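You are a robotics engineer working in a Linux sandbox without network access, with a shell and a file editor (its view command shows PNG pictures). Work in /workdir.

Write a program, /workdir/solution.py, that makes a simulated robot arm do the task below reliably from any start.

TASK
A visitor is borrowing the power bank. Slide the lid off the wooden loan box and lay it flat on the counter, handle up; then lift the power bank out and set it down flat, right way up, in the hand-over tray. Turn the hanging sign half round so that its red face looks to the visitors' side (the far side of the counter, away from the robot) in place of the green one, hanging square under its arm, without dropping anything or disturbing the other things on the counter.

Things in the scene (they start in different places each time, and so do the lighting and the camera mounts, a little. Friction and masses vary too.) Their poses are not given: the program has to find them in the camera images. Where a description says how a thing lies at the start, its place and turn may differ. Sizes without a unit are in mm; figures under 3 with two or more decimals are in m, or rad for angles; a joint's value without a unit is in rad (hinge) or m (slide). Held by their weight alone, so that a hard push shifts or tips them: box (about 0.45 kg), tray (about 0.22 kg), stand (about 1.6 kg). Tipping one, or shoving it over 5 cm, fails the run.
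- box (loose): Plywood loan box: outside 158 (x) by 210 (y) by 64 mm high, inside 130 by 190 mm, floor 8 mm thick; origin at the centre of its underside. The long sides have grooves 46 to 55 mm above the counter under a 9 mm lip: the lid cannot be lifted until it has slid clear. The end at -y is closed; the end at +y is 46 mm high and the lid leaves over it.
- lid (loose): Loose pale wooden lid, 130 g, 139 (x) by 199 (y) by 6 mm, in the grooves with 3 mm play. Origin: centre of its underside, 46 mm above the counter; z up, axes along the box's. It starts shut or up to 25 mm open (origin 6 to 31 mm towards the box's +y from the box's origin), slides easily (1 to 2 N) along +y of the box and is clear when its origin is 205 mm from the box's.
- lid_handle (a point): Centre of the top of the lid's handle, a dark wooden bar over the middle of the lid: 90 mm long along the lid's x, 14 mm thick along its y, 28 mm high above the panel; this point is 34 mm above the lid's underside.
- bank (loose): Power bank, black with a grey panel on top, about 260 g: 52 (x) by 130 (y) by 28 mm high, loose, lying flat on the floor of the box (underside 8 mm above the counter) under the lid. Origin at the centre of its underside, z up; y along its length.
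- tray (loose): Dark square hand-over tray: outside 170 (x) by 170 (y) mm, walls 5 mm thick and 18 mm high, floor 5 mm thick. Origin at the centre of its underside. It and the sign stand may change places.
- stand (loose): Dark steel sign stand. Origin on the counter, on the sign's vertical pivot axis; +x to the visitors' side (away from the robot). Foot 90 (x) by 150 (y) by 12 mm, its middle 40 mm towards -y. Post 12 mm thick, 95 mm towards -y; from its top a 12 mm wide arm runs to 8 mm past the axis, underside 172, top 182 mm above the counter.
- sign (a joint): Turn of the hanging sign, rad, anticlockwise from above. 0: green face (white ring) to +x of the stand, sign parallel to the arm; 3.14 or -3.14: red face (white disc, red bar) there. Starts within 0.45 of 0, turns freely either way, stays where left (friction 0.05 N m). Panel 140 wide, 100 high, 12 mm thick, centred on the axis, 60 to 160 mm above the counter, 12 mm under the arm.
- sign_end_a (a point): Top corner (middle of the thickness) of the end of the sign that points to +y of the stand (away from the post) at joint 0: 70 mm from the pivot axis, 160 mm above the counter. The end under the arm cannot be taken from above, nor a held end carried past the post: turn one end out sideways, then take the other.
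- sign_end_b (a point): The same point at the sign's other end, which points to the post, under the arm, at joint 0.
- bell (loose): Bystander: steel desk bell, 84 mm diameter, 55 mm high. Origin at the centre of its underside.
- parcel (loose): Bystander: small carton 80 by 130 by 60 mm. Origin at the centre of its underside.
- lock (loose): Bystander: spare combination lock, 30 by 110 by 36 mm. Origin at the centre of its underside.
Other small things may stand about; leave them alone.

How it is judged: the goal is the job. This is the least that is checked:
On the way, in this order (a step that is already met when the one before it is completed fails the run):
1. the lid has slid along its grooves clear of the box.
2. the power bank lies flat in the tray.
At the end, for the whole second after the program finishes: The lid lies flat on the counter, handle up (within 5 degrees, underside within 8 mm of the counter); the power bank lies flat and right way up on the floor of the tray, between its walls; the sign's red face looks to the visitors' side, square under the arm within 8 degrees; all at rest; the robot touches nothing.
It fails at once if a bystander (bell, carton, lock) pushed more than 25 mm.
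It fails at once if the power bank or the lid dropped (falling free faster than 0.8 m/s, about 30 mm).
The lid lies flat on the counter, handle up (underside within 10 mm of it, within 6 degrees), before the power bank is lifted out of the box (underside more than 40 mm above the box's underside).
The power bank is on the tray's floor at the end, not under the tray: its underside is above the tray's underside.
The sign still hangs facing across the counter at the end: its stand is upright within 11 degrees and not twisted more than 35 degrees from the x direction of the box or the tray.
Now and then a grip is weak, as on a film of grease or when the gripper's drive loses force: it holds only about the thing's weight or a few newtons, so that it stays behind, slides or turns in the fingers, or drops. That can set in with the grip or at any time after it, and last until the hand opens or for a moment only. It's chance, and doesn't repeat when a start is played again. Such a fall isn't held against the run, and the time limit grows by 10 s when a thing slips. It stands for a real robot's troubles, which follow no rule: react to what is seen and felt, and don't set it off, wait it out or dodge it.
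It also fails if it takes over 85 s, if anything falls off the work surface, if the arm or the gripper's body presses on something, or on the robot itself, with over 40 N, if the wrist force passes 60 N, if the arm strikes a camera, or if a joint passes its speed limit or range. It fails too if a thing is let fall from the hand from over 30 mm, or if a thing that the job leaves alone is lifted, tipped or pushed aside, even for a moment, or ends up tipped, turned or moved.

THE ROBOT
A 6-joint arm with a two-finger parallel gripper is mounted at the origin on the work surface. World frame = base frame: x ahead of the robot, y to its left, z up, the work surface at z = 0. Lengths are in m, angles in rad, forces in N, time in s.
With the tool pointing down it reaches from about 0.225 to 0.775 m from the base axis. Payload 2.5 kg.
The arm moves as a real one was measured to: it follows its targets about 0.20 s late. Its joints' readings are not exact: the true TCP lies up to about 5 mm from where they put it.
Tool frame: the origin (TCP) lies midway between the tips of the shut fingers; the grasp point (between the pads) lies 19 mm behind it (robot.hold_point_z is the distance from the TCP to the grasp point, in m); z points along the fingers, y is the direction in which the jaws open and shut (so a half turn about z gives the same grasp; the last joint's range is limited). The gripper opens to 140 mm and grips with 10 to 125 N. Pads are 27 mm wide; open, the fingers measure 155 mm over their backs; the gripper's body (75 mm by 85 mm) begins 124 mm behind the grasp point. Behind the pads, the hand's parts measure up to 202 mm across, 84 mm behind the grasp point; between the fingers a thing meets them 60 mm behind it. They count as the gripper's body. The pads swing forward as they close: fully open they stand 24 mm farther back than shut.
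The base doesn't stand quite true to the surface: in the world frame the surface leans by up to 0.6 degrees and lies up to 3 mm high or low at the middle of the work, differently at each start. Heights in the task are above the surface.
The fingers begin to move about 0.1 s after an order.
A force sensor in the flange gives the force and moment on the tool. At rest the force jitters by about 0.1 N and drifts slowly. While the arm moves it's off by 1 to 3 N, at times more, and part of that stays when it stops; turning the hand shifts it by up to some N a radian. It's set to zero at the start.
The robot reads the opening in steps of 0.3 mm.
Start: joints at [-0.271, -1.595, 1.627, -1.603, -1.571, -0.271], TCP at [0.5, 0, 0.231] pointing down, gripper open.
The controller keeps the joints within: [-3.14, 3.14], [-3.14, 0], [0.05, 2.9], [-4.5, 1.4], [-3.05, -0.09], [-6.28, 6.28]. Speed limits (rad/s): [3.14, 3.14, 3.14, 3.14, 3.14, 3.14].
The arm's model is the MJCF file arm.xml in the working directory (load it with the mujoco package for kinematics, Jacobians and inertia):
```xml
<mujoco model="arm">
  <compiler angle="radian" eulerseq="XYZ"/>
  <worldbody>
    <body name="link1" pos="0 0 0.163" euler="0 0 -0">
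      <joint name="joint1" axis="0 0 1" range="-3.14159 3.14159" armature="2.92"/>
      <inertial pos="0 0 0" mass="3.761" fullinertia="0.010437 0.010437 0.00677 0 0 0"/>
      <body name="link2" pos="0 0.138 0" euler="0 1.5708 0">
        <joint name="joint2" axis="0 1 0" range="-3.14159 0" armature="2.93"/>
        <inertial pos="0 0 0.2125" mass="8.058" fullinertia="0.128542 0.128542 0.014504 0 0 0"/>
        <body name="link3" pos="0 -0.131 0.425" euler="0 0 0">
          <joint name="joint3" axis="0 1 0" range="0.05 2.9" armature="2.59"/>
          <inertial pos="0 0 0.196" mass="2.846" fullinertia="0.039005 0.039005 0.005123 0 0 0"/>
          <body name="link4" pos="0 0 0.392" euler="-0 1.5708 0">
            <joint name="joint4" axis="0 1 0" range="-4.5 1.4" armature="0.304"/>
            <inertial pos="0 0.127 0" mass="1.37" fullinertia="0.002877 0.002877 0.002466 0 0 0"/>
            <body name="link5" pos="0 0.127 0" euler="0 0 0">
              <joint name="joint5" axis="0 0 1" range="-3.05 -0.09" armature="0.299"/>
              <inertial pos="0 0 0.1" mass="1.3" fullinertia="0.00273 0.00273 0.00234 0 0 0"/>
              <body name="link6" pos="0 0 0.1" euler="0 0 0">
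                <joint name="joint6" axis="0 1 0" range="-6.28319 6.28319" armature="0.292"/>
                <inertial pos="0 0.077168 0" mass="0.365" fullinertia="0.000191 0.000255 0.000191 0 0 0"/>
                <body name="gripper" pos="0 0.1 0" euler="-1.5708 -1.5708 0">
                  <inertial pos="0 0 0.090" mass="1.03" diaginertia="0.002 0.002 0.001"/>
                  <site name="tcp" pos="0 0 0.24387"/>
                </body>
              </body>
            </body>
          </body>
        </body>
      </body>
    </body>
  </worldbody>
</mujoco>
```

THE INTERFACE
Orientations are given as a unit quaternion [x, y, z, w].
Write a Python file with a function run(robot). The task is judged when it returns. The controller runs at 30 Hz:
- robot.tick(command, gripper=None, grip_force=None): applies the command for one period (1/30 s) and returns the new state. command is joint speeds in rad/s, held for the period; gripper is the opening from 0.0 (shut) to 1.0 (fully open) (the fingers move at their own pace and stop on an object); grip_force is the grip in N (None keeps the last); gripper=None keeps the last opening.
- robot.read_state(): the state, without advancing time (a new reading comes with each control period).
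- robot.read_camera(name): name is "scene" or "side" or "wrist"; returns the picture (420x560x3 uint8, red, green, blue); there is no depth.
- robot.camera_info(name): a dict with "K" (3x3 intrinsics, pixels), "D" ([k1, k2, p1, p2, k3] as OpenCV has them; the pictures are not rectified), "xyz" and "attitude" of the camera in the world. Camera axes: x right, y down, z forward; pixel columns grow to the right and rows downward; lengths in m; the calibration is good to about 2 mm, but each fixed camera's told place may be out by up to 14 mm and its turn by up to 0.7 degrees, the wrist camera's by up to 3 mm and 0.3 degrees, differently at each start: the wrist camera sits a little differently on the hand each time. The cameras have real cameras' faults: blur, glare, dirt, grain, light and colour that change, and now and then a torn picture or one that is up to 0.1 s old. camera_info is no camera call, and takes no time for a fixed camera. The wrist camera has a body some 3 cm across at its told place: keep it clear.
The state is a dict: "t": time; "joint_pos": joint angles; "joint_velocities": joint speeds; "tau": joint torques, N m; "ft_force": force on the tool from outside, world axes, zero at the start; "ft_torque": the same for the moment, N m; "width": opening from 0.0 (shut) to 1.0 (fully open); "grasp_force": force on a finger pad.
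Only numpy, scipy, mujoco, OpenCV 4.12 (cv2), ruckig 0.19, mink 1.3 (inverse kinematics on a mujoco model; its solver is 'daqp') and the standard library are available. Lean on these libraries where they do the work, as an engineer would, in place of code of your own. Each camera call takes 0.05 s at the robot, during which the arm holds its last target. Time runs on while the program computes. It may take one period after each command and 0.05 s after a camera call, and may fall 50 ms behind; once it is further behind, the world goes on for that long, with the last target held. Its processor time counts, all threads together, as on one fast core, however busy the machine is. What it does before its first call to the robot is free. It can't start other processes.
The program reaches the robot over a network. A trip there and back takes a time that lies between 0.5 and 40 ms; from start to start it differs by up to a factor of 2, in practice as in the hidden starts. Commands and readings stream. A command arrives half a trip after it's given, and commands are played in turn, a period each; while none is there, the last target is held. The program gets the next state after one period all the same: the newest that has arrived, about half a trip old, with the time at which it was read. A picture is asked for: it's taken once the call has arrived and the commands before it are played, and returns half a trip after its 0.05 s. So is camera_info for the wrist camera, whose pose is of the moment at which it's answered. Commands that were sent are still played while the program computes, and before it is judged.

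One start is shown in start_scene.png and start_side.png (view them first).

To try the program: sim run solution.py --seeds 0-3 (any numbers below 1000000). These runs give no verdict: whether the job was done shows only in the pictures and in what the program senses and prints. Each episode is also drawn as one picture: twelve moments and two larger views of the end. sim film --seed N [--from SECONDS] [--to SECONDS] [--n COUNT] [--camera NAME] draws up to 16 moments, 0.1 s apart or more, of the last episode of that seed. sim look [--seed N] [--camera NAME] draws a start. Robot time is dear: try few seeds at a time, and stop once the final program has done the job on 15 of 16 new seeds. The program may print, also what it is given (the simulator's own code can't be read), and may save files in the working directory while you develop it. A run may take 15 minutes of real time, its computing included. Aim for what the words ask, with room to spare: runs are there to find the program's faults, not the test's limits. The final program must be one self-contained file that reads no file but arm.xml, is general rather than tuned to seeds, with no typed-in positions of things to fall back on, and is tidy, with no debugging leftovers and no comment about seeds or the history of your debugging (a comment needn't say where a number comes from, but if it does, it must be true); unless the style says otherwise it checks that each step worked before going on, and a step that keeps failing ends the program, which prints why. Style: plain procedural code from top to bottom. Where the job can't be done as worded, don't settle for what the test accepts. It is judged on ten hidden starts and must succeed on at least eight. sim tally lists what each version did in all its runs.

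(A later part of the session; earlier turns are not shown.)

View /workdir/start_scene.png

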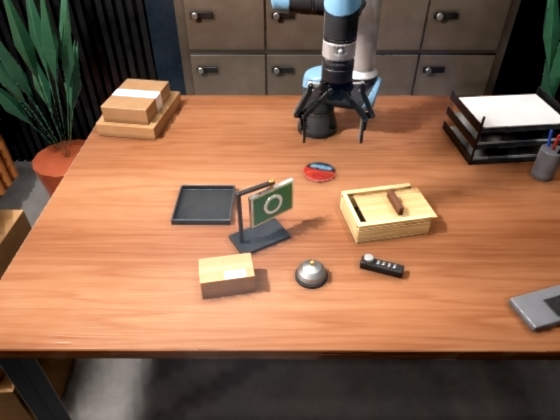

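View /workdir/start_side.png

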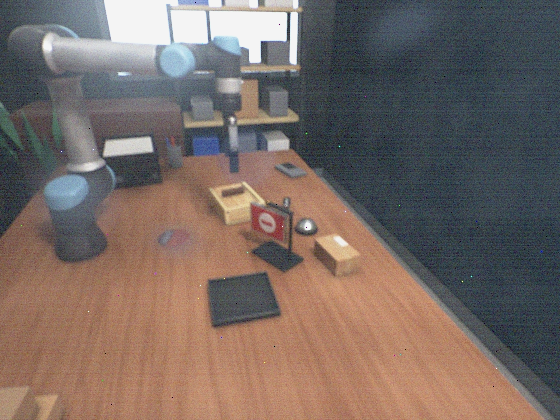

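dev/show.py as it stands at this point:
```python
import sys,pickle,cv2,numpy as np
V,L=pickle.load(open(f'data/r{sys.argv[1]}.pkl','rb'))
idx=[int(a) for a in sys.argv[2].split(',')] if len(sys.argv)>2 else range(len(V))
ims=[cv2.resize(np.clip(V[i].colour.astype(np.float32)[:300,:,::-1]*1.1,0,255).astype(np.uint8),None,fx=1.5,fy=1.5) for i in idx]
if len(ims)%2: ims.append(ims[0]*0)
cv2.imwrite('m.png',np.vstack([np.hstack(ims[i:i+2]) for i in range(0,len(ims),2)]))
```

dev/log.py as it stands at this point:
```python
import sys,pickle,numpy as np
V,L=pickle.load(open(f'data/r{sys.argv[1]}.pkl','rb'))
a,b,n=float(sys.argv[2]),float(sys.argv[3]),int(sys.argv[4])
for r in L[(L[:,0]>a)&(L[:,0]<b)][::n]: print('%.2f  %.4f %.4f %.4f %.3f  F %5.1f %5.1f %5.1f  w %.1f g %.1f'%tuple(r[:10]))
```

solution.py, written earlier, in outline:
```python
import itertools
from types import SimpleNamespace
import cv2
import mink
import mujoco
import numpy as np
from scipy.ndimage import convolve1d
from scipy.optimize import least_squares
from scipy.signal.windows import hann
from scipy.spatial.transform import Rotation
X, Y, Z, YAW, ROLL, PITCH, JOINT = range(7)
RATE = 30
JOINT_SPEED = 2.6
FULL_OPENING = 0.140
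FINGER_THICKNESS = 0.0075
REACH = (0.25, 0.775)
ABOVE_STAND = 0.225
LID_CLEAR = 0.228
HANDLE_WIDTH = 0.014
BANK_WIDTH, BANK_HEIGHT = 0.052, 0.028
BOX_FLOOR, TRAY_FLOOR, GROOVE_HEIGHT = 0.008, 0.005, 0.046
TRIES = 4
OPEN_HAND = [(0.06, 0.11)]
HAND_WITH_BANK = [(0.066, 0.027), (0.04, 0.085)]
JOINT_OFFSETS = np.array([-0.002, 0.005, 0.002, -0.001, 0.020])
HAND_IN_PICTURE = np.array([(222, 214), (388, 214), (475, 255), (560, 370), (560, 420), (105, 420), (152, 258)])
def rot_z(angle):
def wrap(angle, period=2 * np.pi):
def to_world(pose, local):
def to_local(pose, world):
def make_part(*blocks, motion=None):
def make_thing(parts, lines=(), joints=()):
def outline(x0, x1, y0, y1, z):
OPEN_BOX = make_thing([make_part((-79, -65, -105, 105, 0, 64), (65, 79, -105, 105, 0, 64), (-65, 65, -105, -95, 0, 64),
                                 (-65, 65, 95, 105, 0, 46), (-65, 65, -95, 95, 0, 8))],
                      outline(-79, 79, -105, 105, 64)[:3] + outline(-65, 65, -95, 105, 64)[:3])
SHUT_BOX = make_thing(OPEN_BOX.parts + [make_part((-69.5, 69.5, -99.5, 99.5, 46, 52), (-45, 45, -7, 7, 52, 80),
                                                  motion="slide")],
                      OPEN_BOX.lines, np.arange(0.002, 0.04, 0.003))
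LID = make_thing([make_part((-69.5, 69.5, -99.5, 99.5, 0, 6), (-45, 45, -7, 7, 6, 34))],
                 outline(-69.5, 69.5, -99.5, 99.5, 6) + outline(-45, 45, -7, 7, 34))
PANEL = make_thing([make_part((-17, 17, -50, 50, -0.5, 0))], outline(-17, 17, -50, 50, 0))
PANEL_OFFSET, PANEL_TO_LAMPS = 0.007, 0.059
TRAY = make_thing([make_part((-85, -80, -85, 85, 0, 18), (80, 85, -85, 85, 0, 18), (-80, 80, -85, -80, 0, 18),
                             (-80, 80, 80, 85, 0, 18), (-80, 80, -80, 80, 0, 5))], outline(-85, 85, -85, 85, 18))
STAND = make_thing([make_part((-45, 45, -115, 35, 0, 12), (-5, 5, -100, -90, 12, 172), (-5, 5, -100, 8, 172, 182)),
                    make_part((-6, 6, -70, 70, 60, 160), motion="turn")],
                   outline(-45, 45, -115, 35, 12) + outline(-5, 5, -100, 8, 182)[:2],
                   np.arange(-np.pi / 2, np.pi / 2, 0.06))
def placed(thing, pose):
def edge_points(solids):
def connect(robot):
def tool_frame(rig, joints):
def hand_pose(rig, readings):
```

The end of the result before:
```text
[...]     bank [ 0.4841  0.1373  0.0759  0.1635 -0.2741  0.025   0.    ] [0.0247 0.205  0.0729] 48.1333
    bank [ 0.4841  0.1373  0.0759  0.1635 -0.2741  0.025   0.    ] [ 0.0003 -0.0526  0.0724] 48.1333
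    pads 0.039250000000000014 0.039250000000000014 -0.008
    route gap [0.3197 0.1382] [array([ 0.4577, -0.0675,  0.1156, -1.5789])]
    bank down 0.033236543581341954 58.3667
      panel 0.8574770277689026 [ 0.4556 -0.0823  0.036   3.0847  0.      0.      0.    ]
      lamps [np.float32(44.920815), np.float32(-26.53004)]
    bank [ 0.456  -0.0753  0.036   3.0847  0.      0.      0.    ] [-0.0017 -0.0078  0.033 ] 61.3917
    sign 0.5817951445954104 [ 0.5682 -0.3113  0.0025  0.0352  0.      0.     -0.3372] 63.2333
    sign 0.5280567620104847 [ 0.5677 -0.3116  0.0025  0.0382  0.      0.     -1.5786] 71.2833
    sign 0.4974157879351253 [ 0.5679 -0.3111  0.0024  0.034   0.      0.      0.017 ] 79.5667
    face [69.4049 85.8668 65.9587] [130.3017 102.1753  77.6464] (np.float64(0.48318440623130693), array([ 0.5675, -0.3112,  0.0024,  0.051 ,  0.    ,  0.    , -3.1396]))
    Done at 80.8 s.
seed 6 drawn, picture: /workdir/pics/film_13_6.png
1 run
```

```bash
cd /workdir; python dev/show.py 18675695 0,1,2,5,10,11,12,13; python dev/log.py 18675695 55.5 59 2
```

View /workdir/m.png

```text
55.53  0.4579 -0.0662 0.1156 -1.578  F   1.3  -6.6  -2.8  w 52.2 g 19.6
55.60  0.4578 -0.0673 0.1156 -1.579  F   1.4  -6.9  -2.3  w 52.2 g 19.6
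55.67  0.4577 -0.0675 0.1156 -1.579  F   2.2  -7.4  -2.9  w 52.2 g 19.6
55.73  0.4577 -0.0675 0.1156 -1.579  F   2.1  -5.5  -2.5  w 52.2 g 19.6
55.80  0.4577 -0.0675 0.1156 -1.579  F   1.0  -6.6  -2.0  w 52.2 g 19.6
55.87  0.4577 -0.0675 0.1156 -1.579  F   1.5  -5.8  -2.5  w 52.2 g 19.6
55.93  0.4577 -0.0675 0.1156 -1.579  F   1.2  -5.3  -2.1  w 52.2 g 19.6
56.00  0.4577 -0.0675 0.1154 -1.579  F   1.7  -4.9  -1.9  w 52.2 g 19.6
56.07  0.4577 -0.0675 0.1145 -1.579  F   1.9  -5.0  -2.0  w 52.2 g 19.6
56.13  0.4577 -0.0675 0.1122 -1.579  F   1.3  -5.4  -2.0  w 52.2 g 19.6
56.20  0.4577 -0.0675 0.1084 -1.579  F   1.5  -6.0  -1.4  w 52.2 g 19.6
56.27  0.4577 -0.0675 0.1039 -1.579  F   1.9  -6.0  -1.2  w 52.2 g 19.6
56.33  0.4577 -0.0675 0.0992 -1.579  F   2.9  -5.9  -0.9  w 52.2 g 19.6
56.40  0.4577 -0.0675 0.0946 -1.579  F   2.8  -5.3  -2.1  w 52.2 g 19.6
56.47  0.4577 -0.0675 0.0899 -1.579  F   1.6  -5.7  -1.5  w 52.2 g 19.6
56.53  0.4577 -0.0675 0.0852 -1.579  F   1.7  -6.5  -2.6  w 52.2 g 19.6
56.60  0.4577 -0.0675 0.0806 -1.579  F   1.8  -5.6  -2.2  w 52.2 g 19.6
56.67  0.4577 -0.0675 0.0759 -1.579  F   2.4  -6.2  -2.1  w 52.2 g 19.6
56.73  0.4577 -0.0675 0.0712 -1.579  F   3.0  -5.4  -2.4  w 52.2 g 19.6
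56.80  0.4577 -0.0675 0.0666 -1.579  F   2.0  -7.0  -1.9  w 52.2 g 19.6
56.87  0.4577 -0.0675 0.0619 -1.579  F   2.6  -5.6  -1.2  w 52.2 g 19.6
56.93  0.4577 -0.0675 0.0572 -1.579  F   2.7  -5.8  -1.9  w 52.2 g 19.6
57.00  0.4577 -0.0675 0.0526 -1.579  F   2.8  -6.8  -2.6  w 52.2 g 19.6
57.07  0.4577 -0.0675 0.0479 -1.579  F   1.7  -6.1  -2.6  w 52.2 g 19.6
57.13  0.4577 -0.0675 0.0432 -1.579  F   2.1  -6.6  -2.2  w 52.2 g 19.6
57.20  0.4577 -0.0675 0.0386 -1.579  F   1.4  -5.3  -2.9  w 52.2 g 19.6
57.27  0.4578 -0.0678 0.0499 -1.579  F   2.7 -16.2  12.1  w 52.2 g 18.8
57.33  0.4578 -0.0678 0.0499 -1.579  F   4.1 -18.3  11.6  w 52.2 g 18.4
57.40  0.4578 -0.0678 0.0499 -1.579  F   4.2 -12.8   6.1  w 51.9 g 19.0
57.47  0.4578 -0.0678 0.0499 -1.579  F   2.9  -7.7   0.1  w 51.9 g 19.5
57.53  0.4578 -0.0678 0.0499 -1.579  F   2.6  -6.7  -1.4  w 51.9 g 19.7
57.60  0.4578 -0.0678 0.0499 -1.579  F   1.8  -6.3  -2.7  w 51.9 g 19.5
57.67  0.4578 -0.0678 0.0498 -1.579  F   1.9  -6.0  -2.3  w 51.9 g 19.5
57.73  0.4578 -0.0678 0.0492 -1.579  F   2.3  -5.7  -2.4  w 51.9 g 19.5
57.80  0.4578 -0.0678 0.0484 -1.579  F   2.3  -5.8  -2.5  w 51.9 g 19.5
57.87  0.4578 -0.0678 0.0477 -1.579  F   2.0  -6.1  -2.3  w 51.9 g 19.5
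57.93  0.4578 -0.0678 0.0470 -1.579  F   1.9  -6.3  -1.2  w 51.9 g 19.6
58.00  0.4578 -0.0678 0.0462 -1.579  F   1.7  -8.5   0.6  w 51.9 g 19.7
58.07  0.4578 -0.0678 0.0455 -1.579  F   1.4 -10.0   2.6  w 51.9 g 19.8
58.13  0.4579 -0.0682 0.0477 -1.579  F   1.3 -10.8   5.1  w 51.9 g 19.9
58.20  0.4579 -0.0682 0.0477 -1.579  F   1.4  -9.3   3.8  w 51.9 g 19.8
58.27  0.4579 -0.0682 0.0477 -1.579  F   1.3  -7.8   2.6  w 51.9 g 19.7
58.33  0.4579 -0.0682 0.0477 -1.579  F   1.5  -7.1   1.3  w 51.9 g 19.7
58.40  0.4579 -0.0682 0.0477 -1.579  F   1.8  -7.2   1.4  w 51.9 g 19.7
58.47  0.4579 -0.0682 0.0477 -1.579  F   1.8  -6.9   1.1  w 51.9 g 19.7
58.53  0.4579 -0.0682 0.0477 -1.579  F   1.7  -5.2   0.3  w 66.1 g 0.0
58.60  0.4579 -0.0682 0.0477 -1.579  F   1.9  -5.2   0.3  w 69.9 g 0.0
58.67  0.4579 -0.0682 0.0477 -1.579  F   1.8  -5.4   0.0  w 69.9 g 0.0
58.73  0.4579 -0.0682 0.0486 -1.579  F   1.6  -5.2   0.3  w 69.9 g 0.0
58.80  0.4579 -0.0682 0.0539 -1.579  F   1.8  -5.5  -0.4  w 69.9 g 0.0
58.87  0.4579 -0.0682 0.0671 -1.579  F   1.6  -5.7  -1.4  w 69.9 g 0.0
58.93  0.4579 -0.0682 0.0867 -1.579  F   2.3  -6.3  -2.2  w 69.9 g 0.0
```

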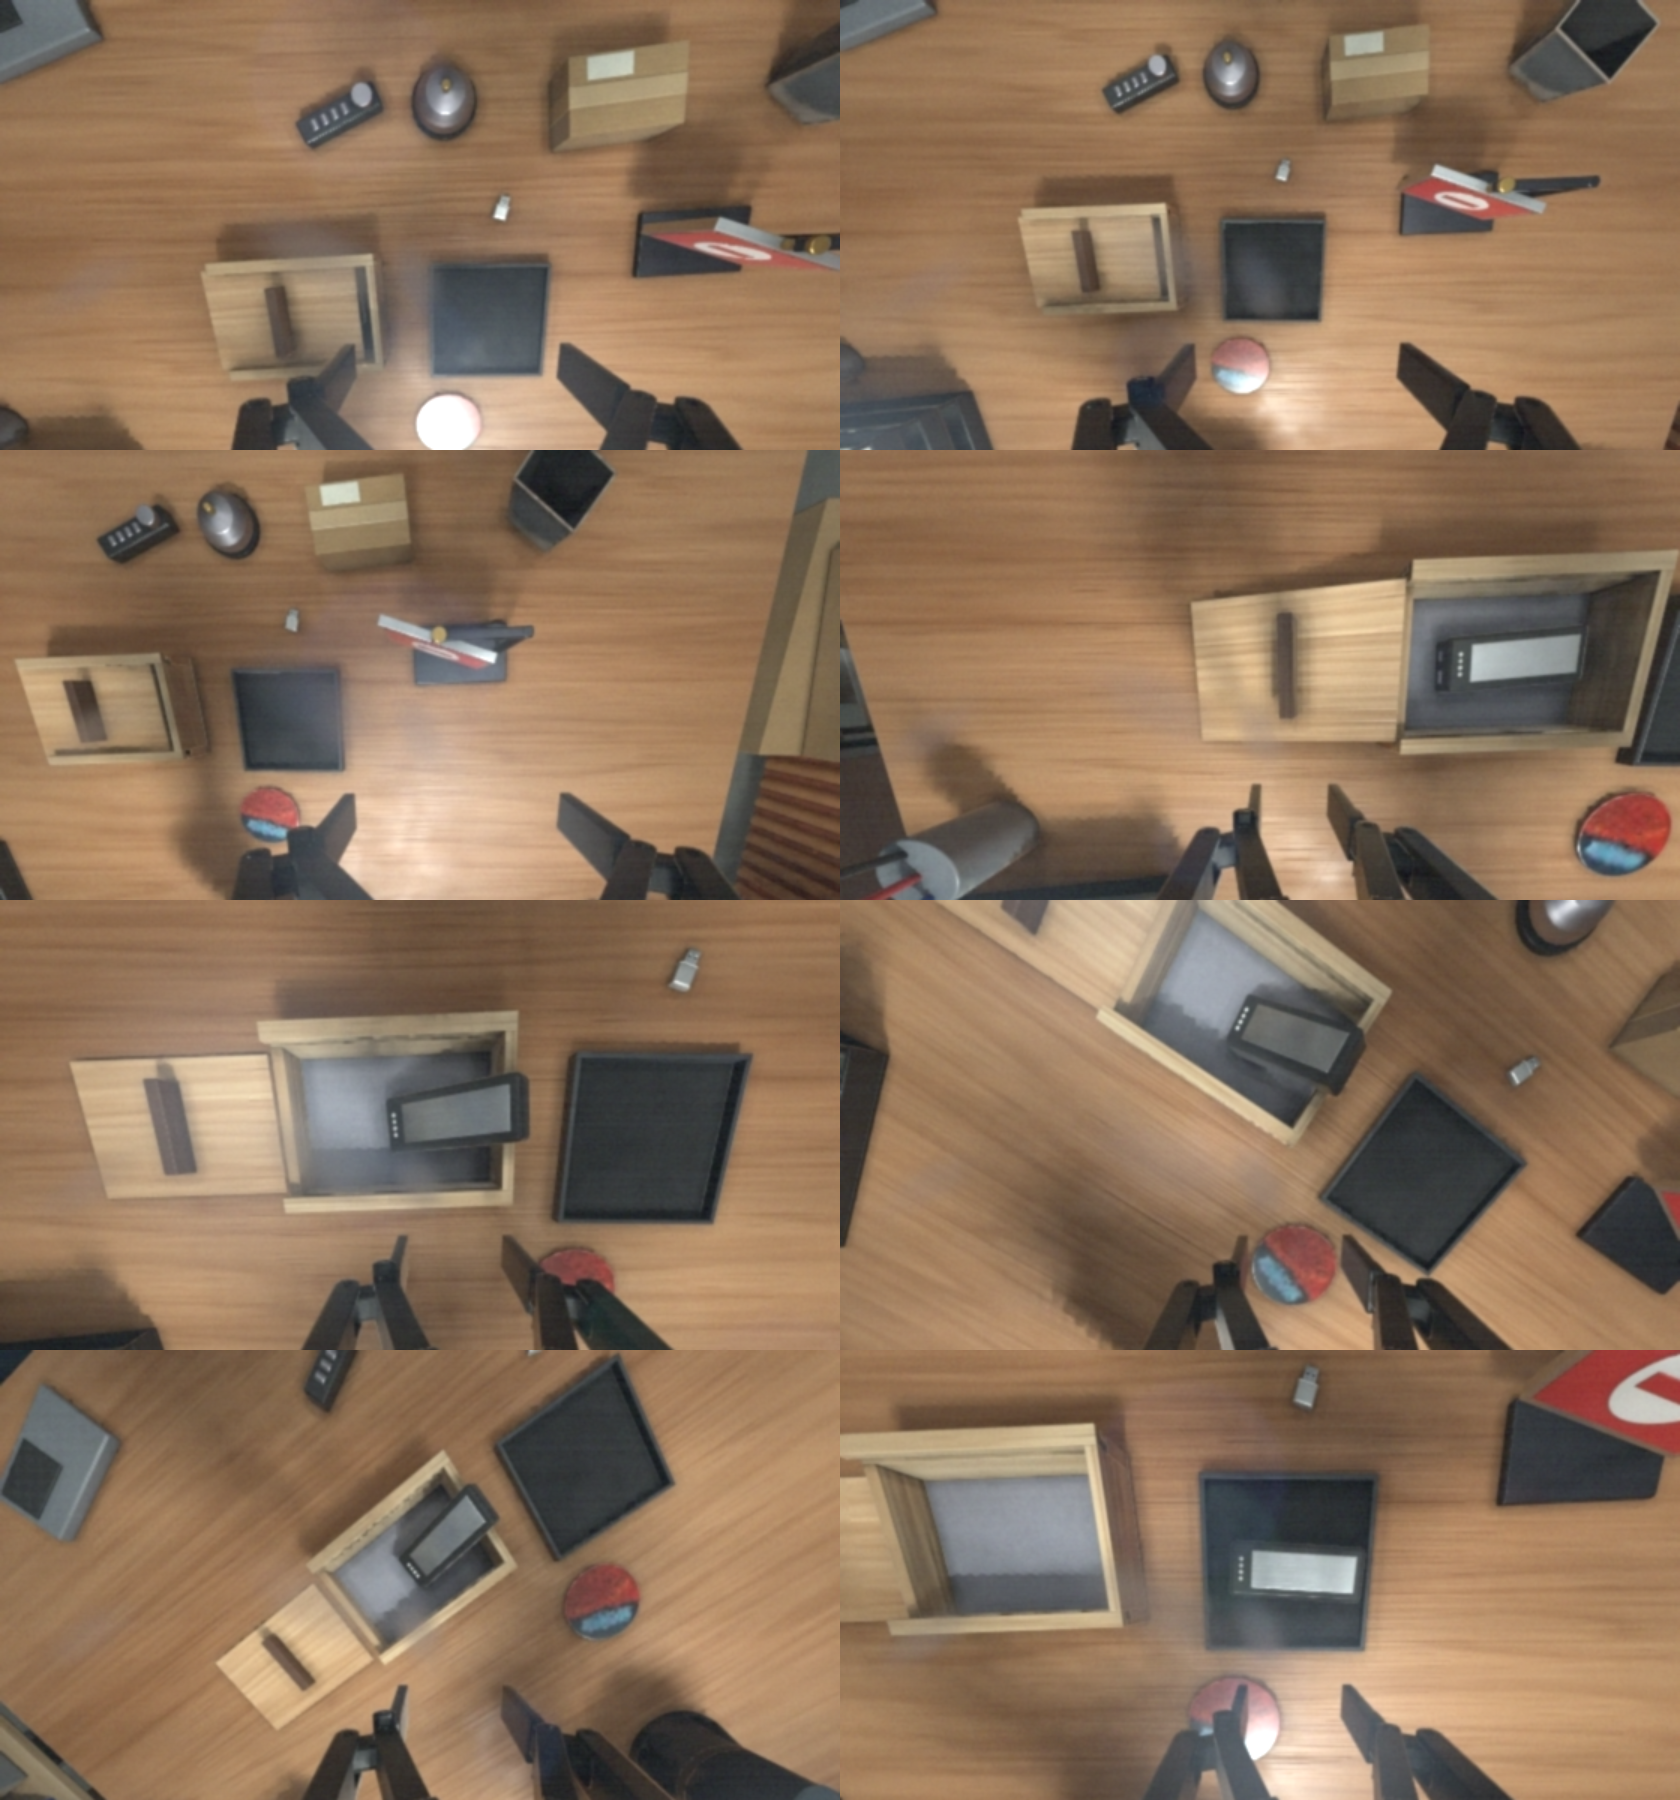

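```bash
cd /workdir; cat > dev/t6.py <<'E'
import sys,pickle,glob;sys.path.insert(0,'.')
from solution import *
np.set_printoptions(precision=3, suppress=True, linewidth=200)
def load(f):
    V,L=pickle.load(open(f,'rb'))
    for v in V:v.colour=v.colour.astype(np.float32)
    return V
V=load('data/r18675695.pkl')
box=np.array([0.4819,0.1899,0.0035,0.0341,0,0,0]);o=placed(OPEN_BOX,box)
for vs in (V[10:12],V[11:13],V[10:13]):
  R=sorted(fits_near(vs,PANEL,np.array([.483,.14,.036]),.15,np.arange(0,np.pi,.08),[(0,0),(.012,0),(.035,-.55),(.035,.55)],o),key=lambda r:-r[0])
  for s,p in R[:4]:
    s2,p2=fit(vs,PANEL,p,o,True);s3,p3=fit(vs,PANEL,p2,o,True);print(round(s,2),p,round(s2,2),p2,round(s3,2),p3)
  print()
for f in sorted(glob.glob('data/r*.pkl')):
    V=load(f)[:3];taken=[]
    for th in (SHUT_BOX,TRAY,STAND):
        Y_=np.arange(-0.78, 0.79, 0.06)
        s,p=search(V,th,(0.26, -0.66), (0.78, 0.48),0,Y_,taken);taken.append(p)
        s2,p2=search(V,th,(0.26, -0.66), (0.78, 0.48),0,Y_,taken)
        print('%.2f (next %.2f)'%(s,s2),end='  ')
    print()
E
OMP_NUM_THREADS=1 python dev/t6.py
```

```text
0.82 [ 0.484  0.14   0.073  0.101 -0.542  0.008  0.   ] 0.82 [ 0.484  0.14   0.073  0.1   -0.542  0.009  0.   ] 0.82 [ 0.484  0.14   0.073  0.1   -0.542  0.009  0.   ]
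0.7 [ 0.561  0.244  0.016  0.029 -0.011 -0.028  0.   ] 0.69 [ 0.561  0.241  0.015  0.028 -0.016 -0.032  0.   ] 0.69 [ 0.561  0.241  0.014  0.023 -0.027 -0.029  0.   ]
0.69 [0.561 0.24  0.016 3.165 0.025 0.024 0.   ] 0.69 [0.561 0.241 0.015 3.163 0.032 0.028 0.   ] 0.69 [0.561 0.241 0.015 3.163 0.032 0.028 0.   ]
0.69 [ 0.561  0.233  0.016  0.023 -0.027 -0.032  0.   ] 0.7 [ 0.562  0.233  0.015  0.016 -0.048 -0.036  0.   ] 0.7 [ 0.562  0.234  0.015  0.016 -0.048 -0.035  0.   ]

0.73 [ 0.563  0.204  0.01   0.032 -0.001  0.204  0.   ] 0.71 [0.563 0.205 0.009 0.031 0.002 0.203 0.   ] 0.71 [0.563 0.206 0.008 0.03  0.001 0.203 0.   ]
0.72 [ 0.483  0.142  0.073  0.122 -0.459  0.02   0.   ] 0.84 [ 0.484  0.14   0.073  0.101 -0.538  0.006  0.   ] 0.84 [ 0.484  0.14   0.073  0.101 -0.539  0.003  0.   ]
0.7 [0.562 0.228 0.01  0.043 0.021 0.198 0.   ] 0.71 [0.562 0.231 0.008 0.04  0.022 0.198 0.   ] 0.69 [0.563 0.233 0.005 0.037 0.009 0.23  0.   ]
0.68 [0.561 0.242 0.012 0.04  0.017 0.188 0.   ] 0.68 [0.561 0.238 0.011 0.035 0.013 0.187 0.   ] 0.67 [0.561 0.237 0.011 0.036 0.014 0.185 0.   ]

0.72 [ 0.483  0.142  0.074  0.116 -0.439  0.019  0.   ] 0.71 [ 0.483  0.142  0.074  0.118 -0.427  0.02   0.   ] 0.71 [ 0.483  0.142  0.074  0.118 -0.425  0.019  0.   ]
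0.69 [ 0.561  0.24   0.01   0.017 -0.03   0.19   0.   ] 0.68 [ 0.562  0.237  0.008  0.03  -0.002  0.213  0.   ] 0.67 [ 0.562  0.236  0.008  0.029 -0.004  0.219  0.   ]
0.69 [ 0.561  0.24   0.011  3.159  0.033 -0.188  0.   ] 0.68 [ 0.562  0.237  0.008  3.172  0.004 -0.213  0.   ] 0.67 [ 0.562  0.236  0.008  3.171  0.003 -0.219  0.   ]
0.69 [ 0.485  0.128  0.081  0.1   -0.556  0.002  0.   ] 0.69 [ 0.485  0.128  0.081  0.1   -0.557  0.004  0.   ] 0.69 [ 0.485  0.128  0.081  0.1   -0.556  0.004  0.   ]

0.77 (next 0.24)  0.53 (next 0.23)  0.62 (next 0.20)  
0.79 (next 0.27)  0.55 (next 0.21)  0.55 (next 0.32)  
0.77 (next 0.23)  0.53 (next 0.23)  0.62 (next 0.20)  
0.82 (next 0.30)  0.53 (next 0.19)  0.61 (next 0.21)  
0.81 (next 0.29)  0.51 (next 0.23)  0.58 (next 0.15)  
0.82 (next 0.33)  0.65 (next 0.22)  0.61 (next 0.21)  
0.78 (next 0.29)  0.60 (next 0.26)  0.60 (next 0.26)  
0.68 (next 0.20)  0.42 (next 0.22)  0.40 (next 0.22)
```

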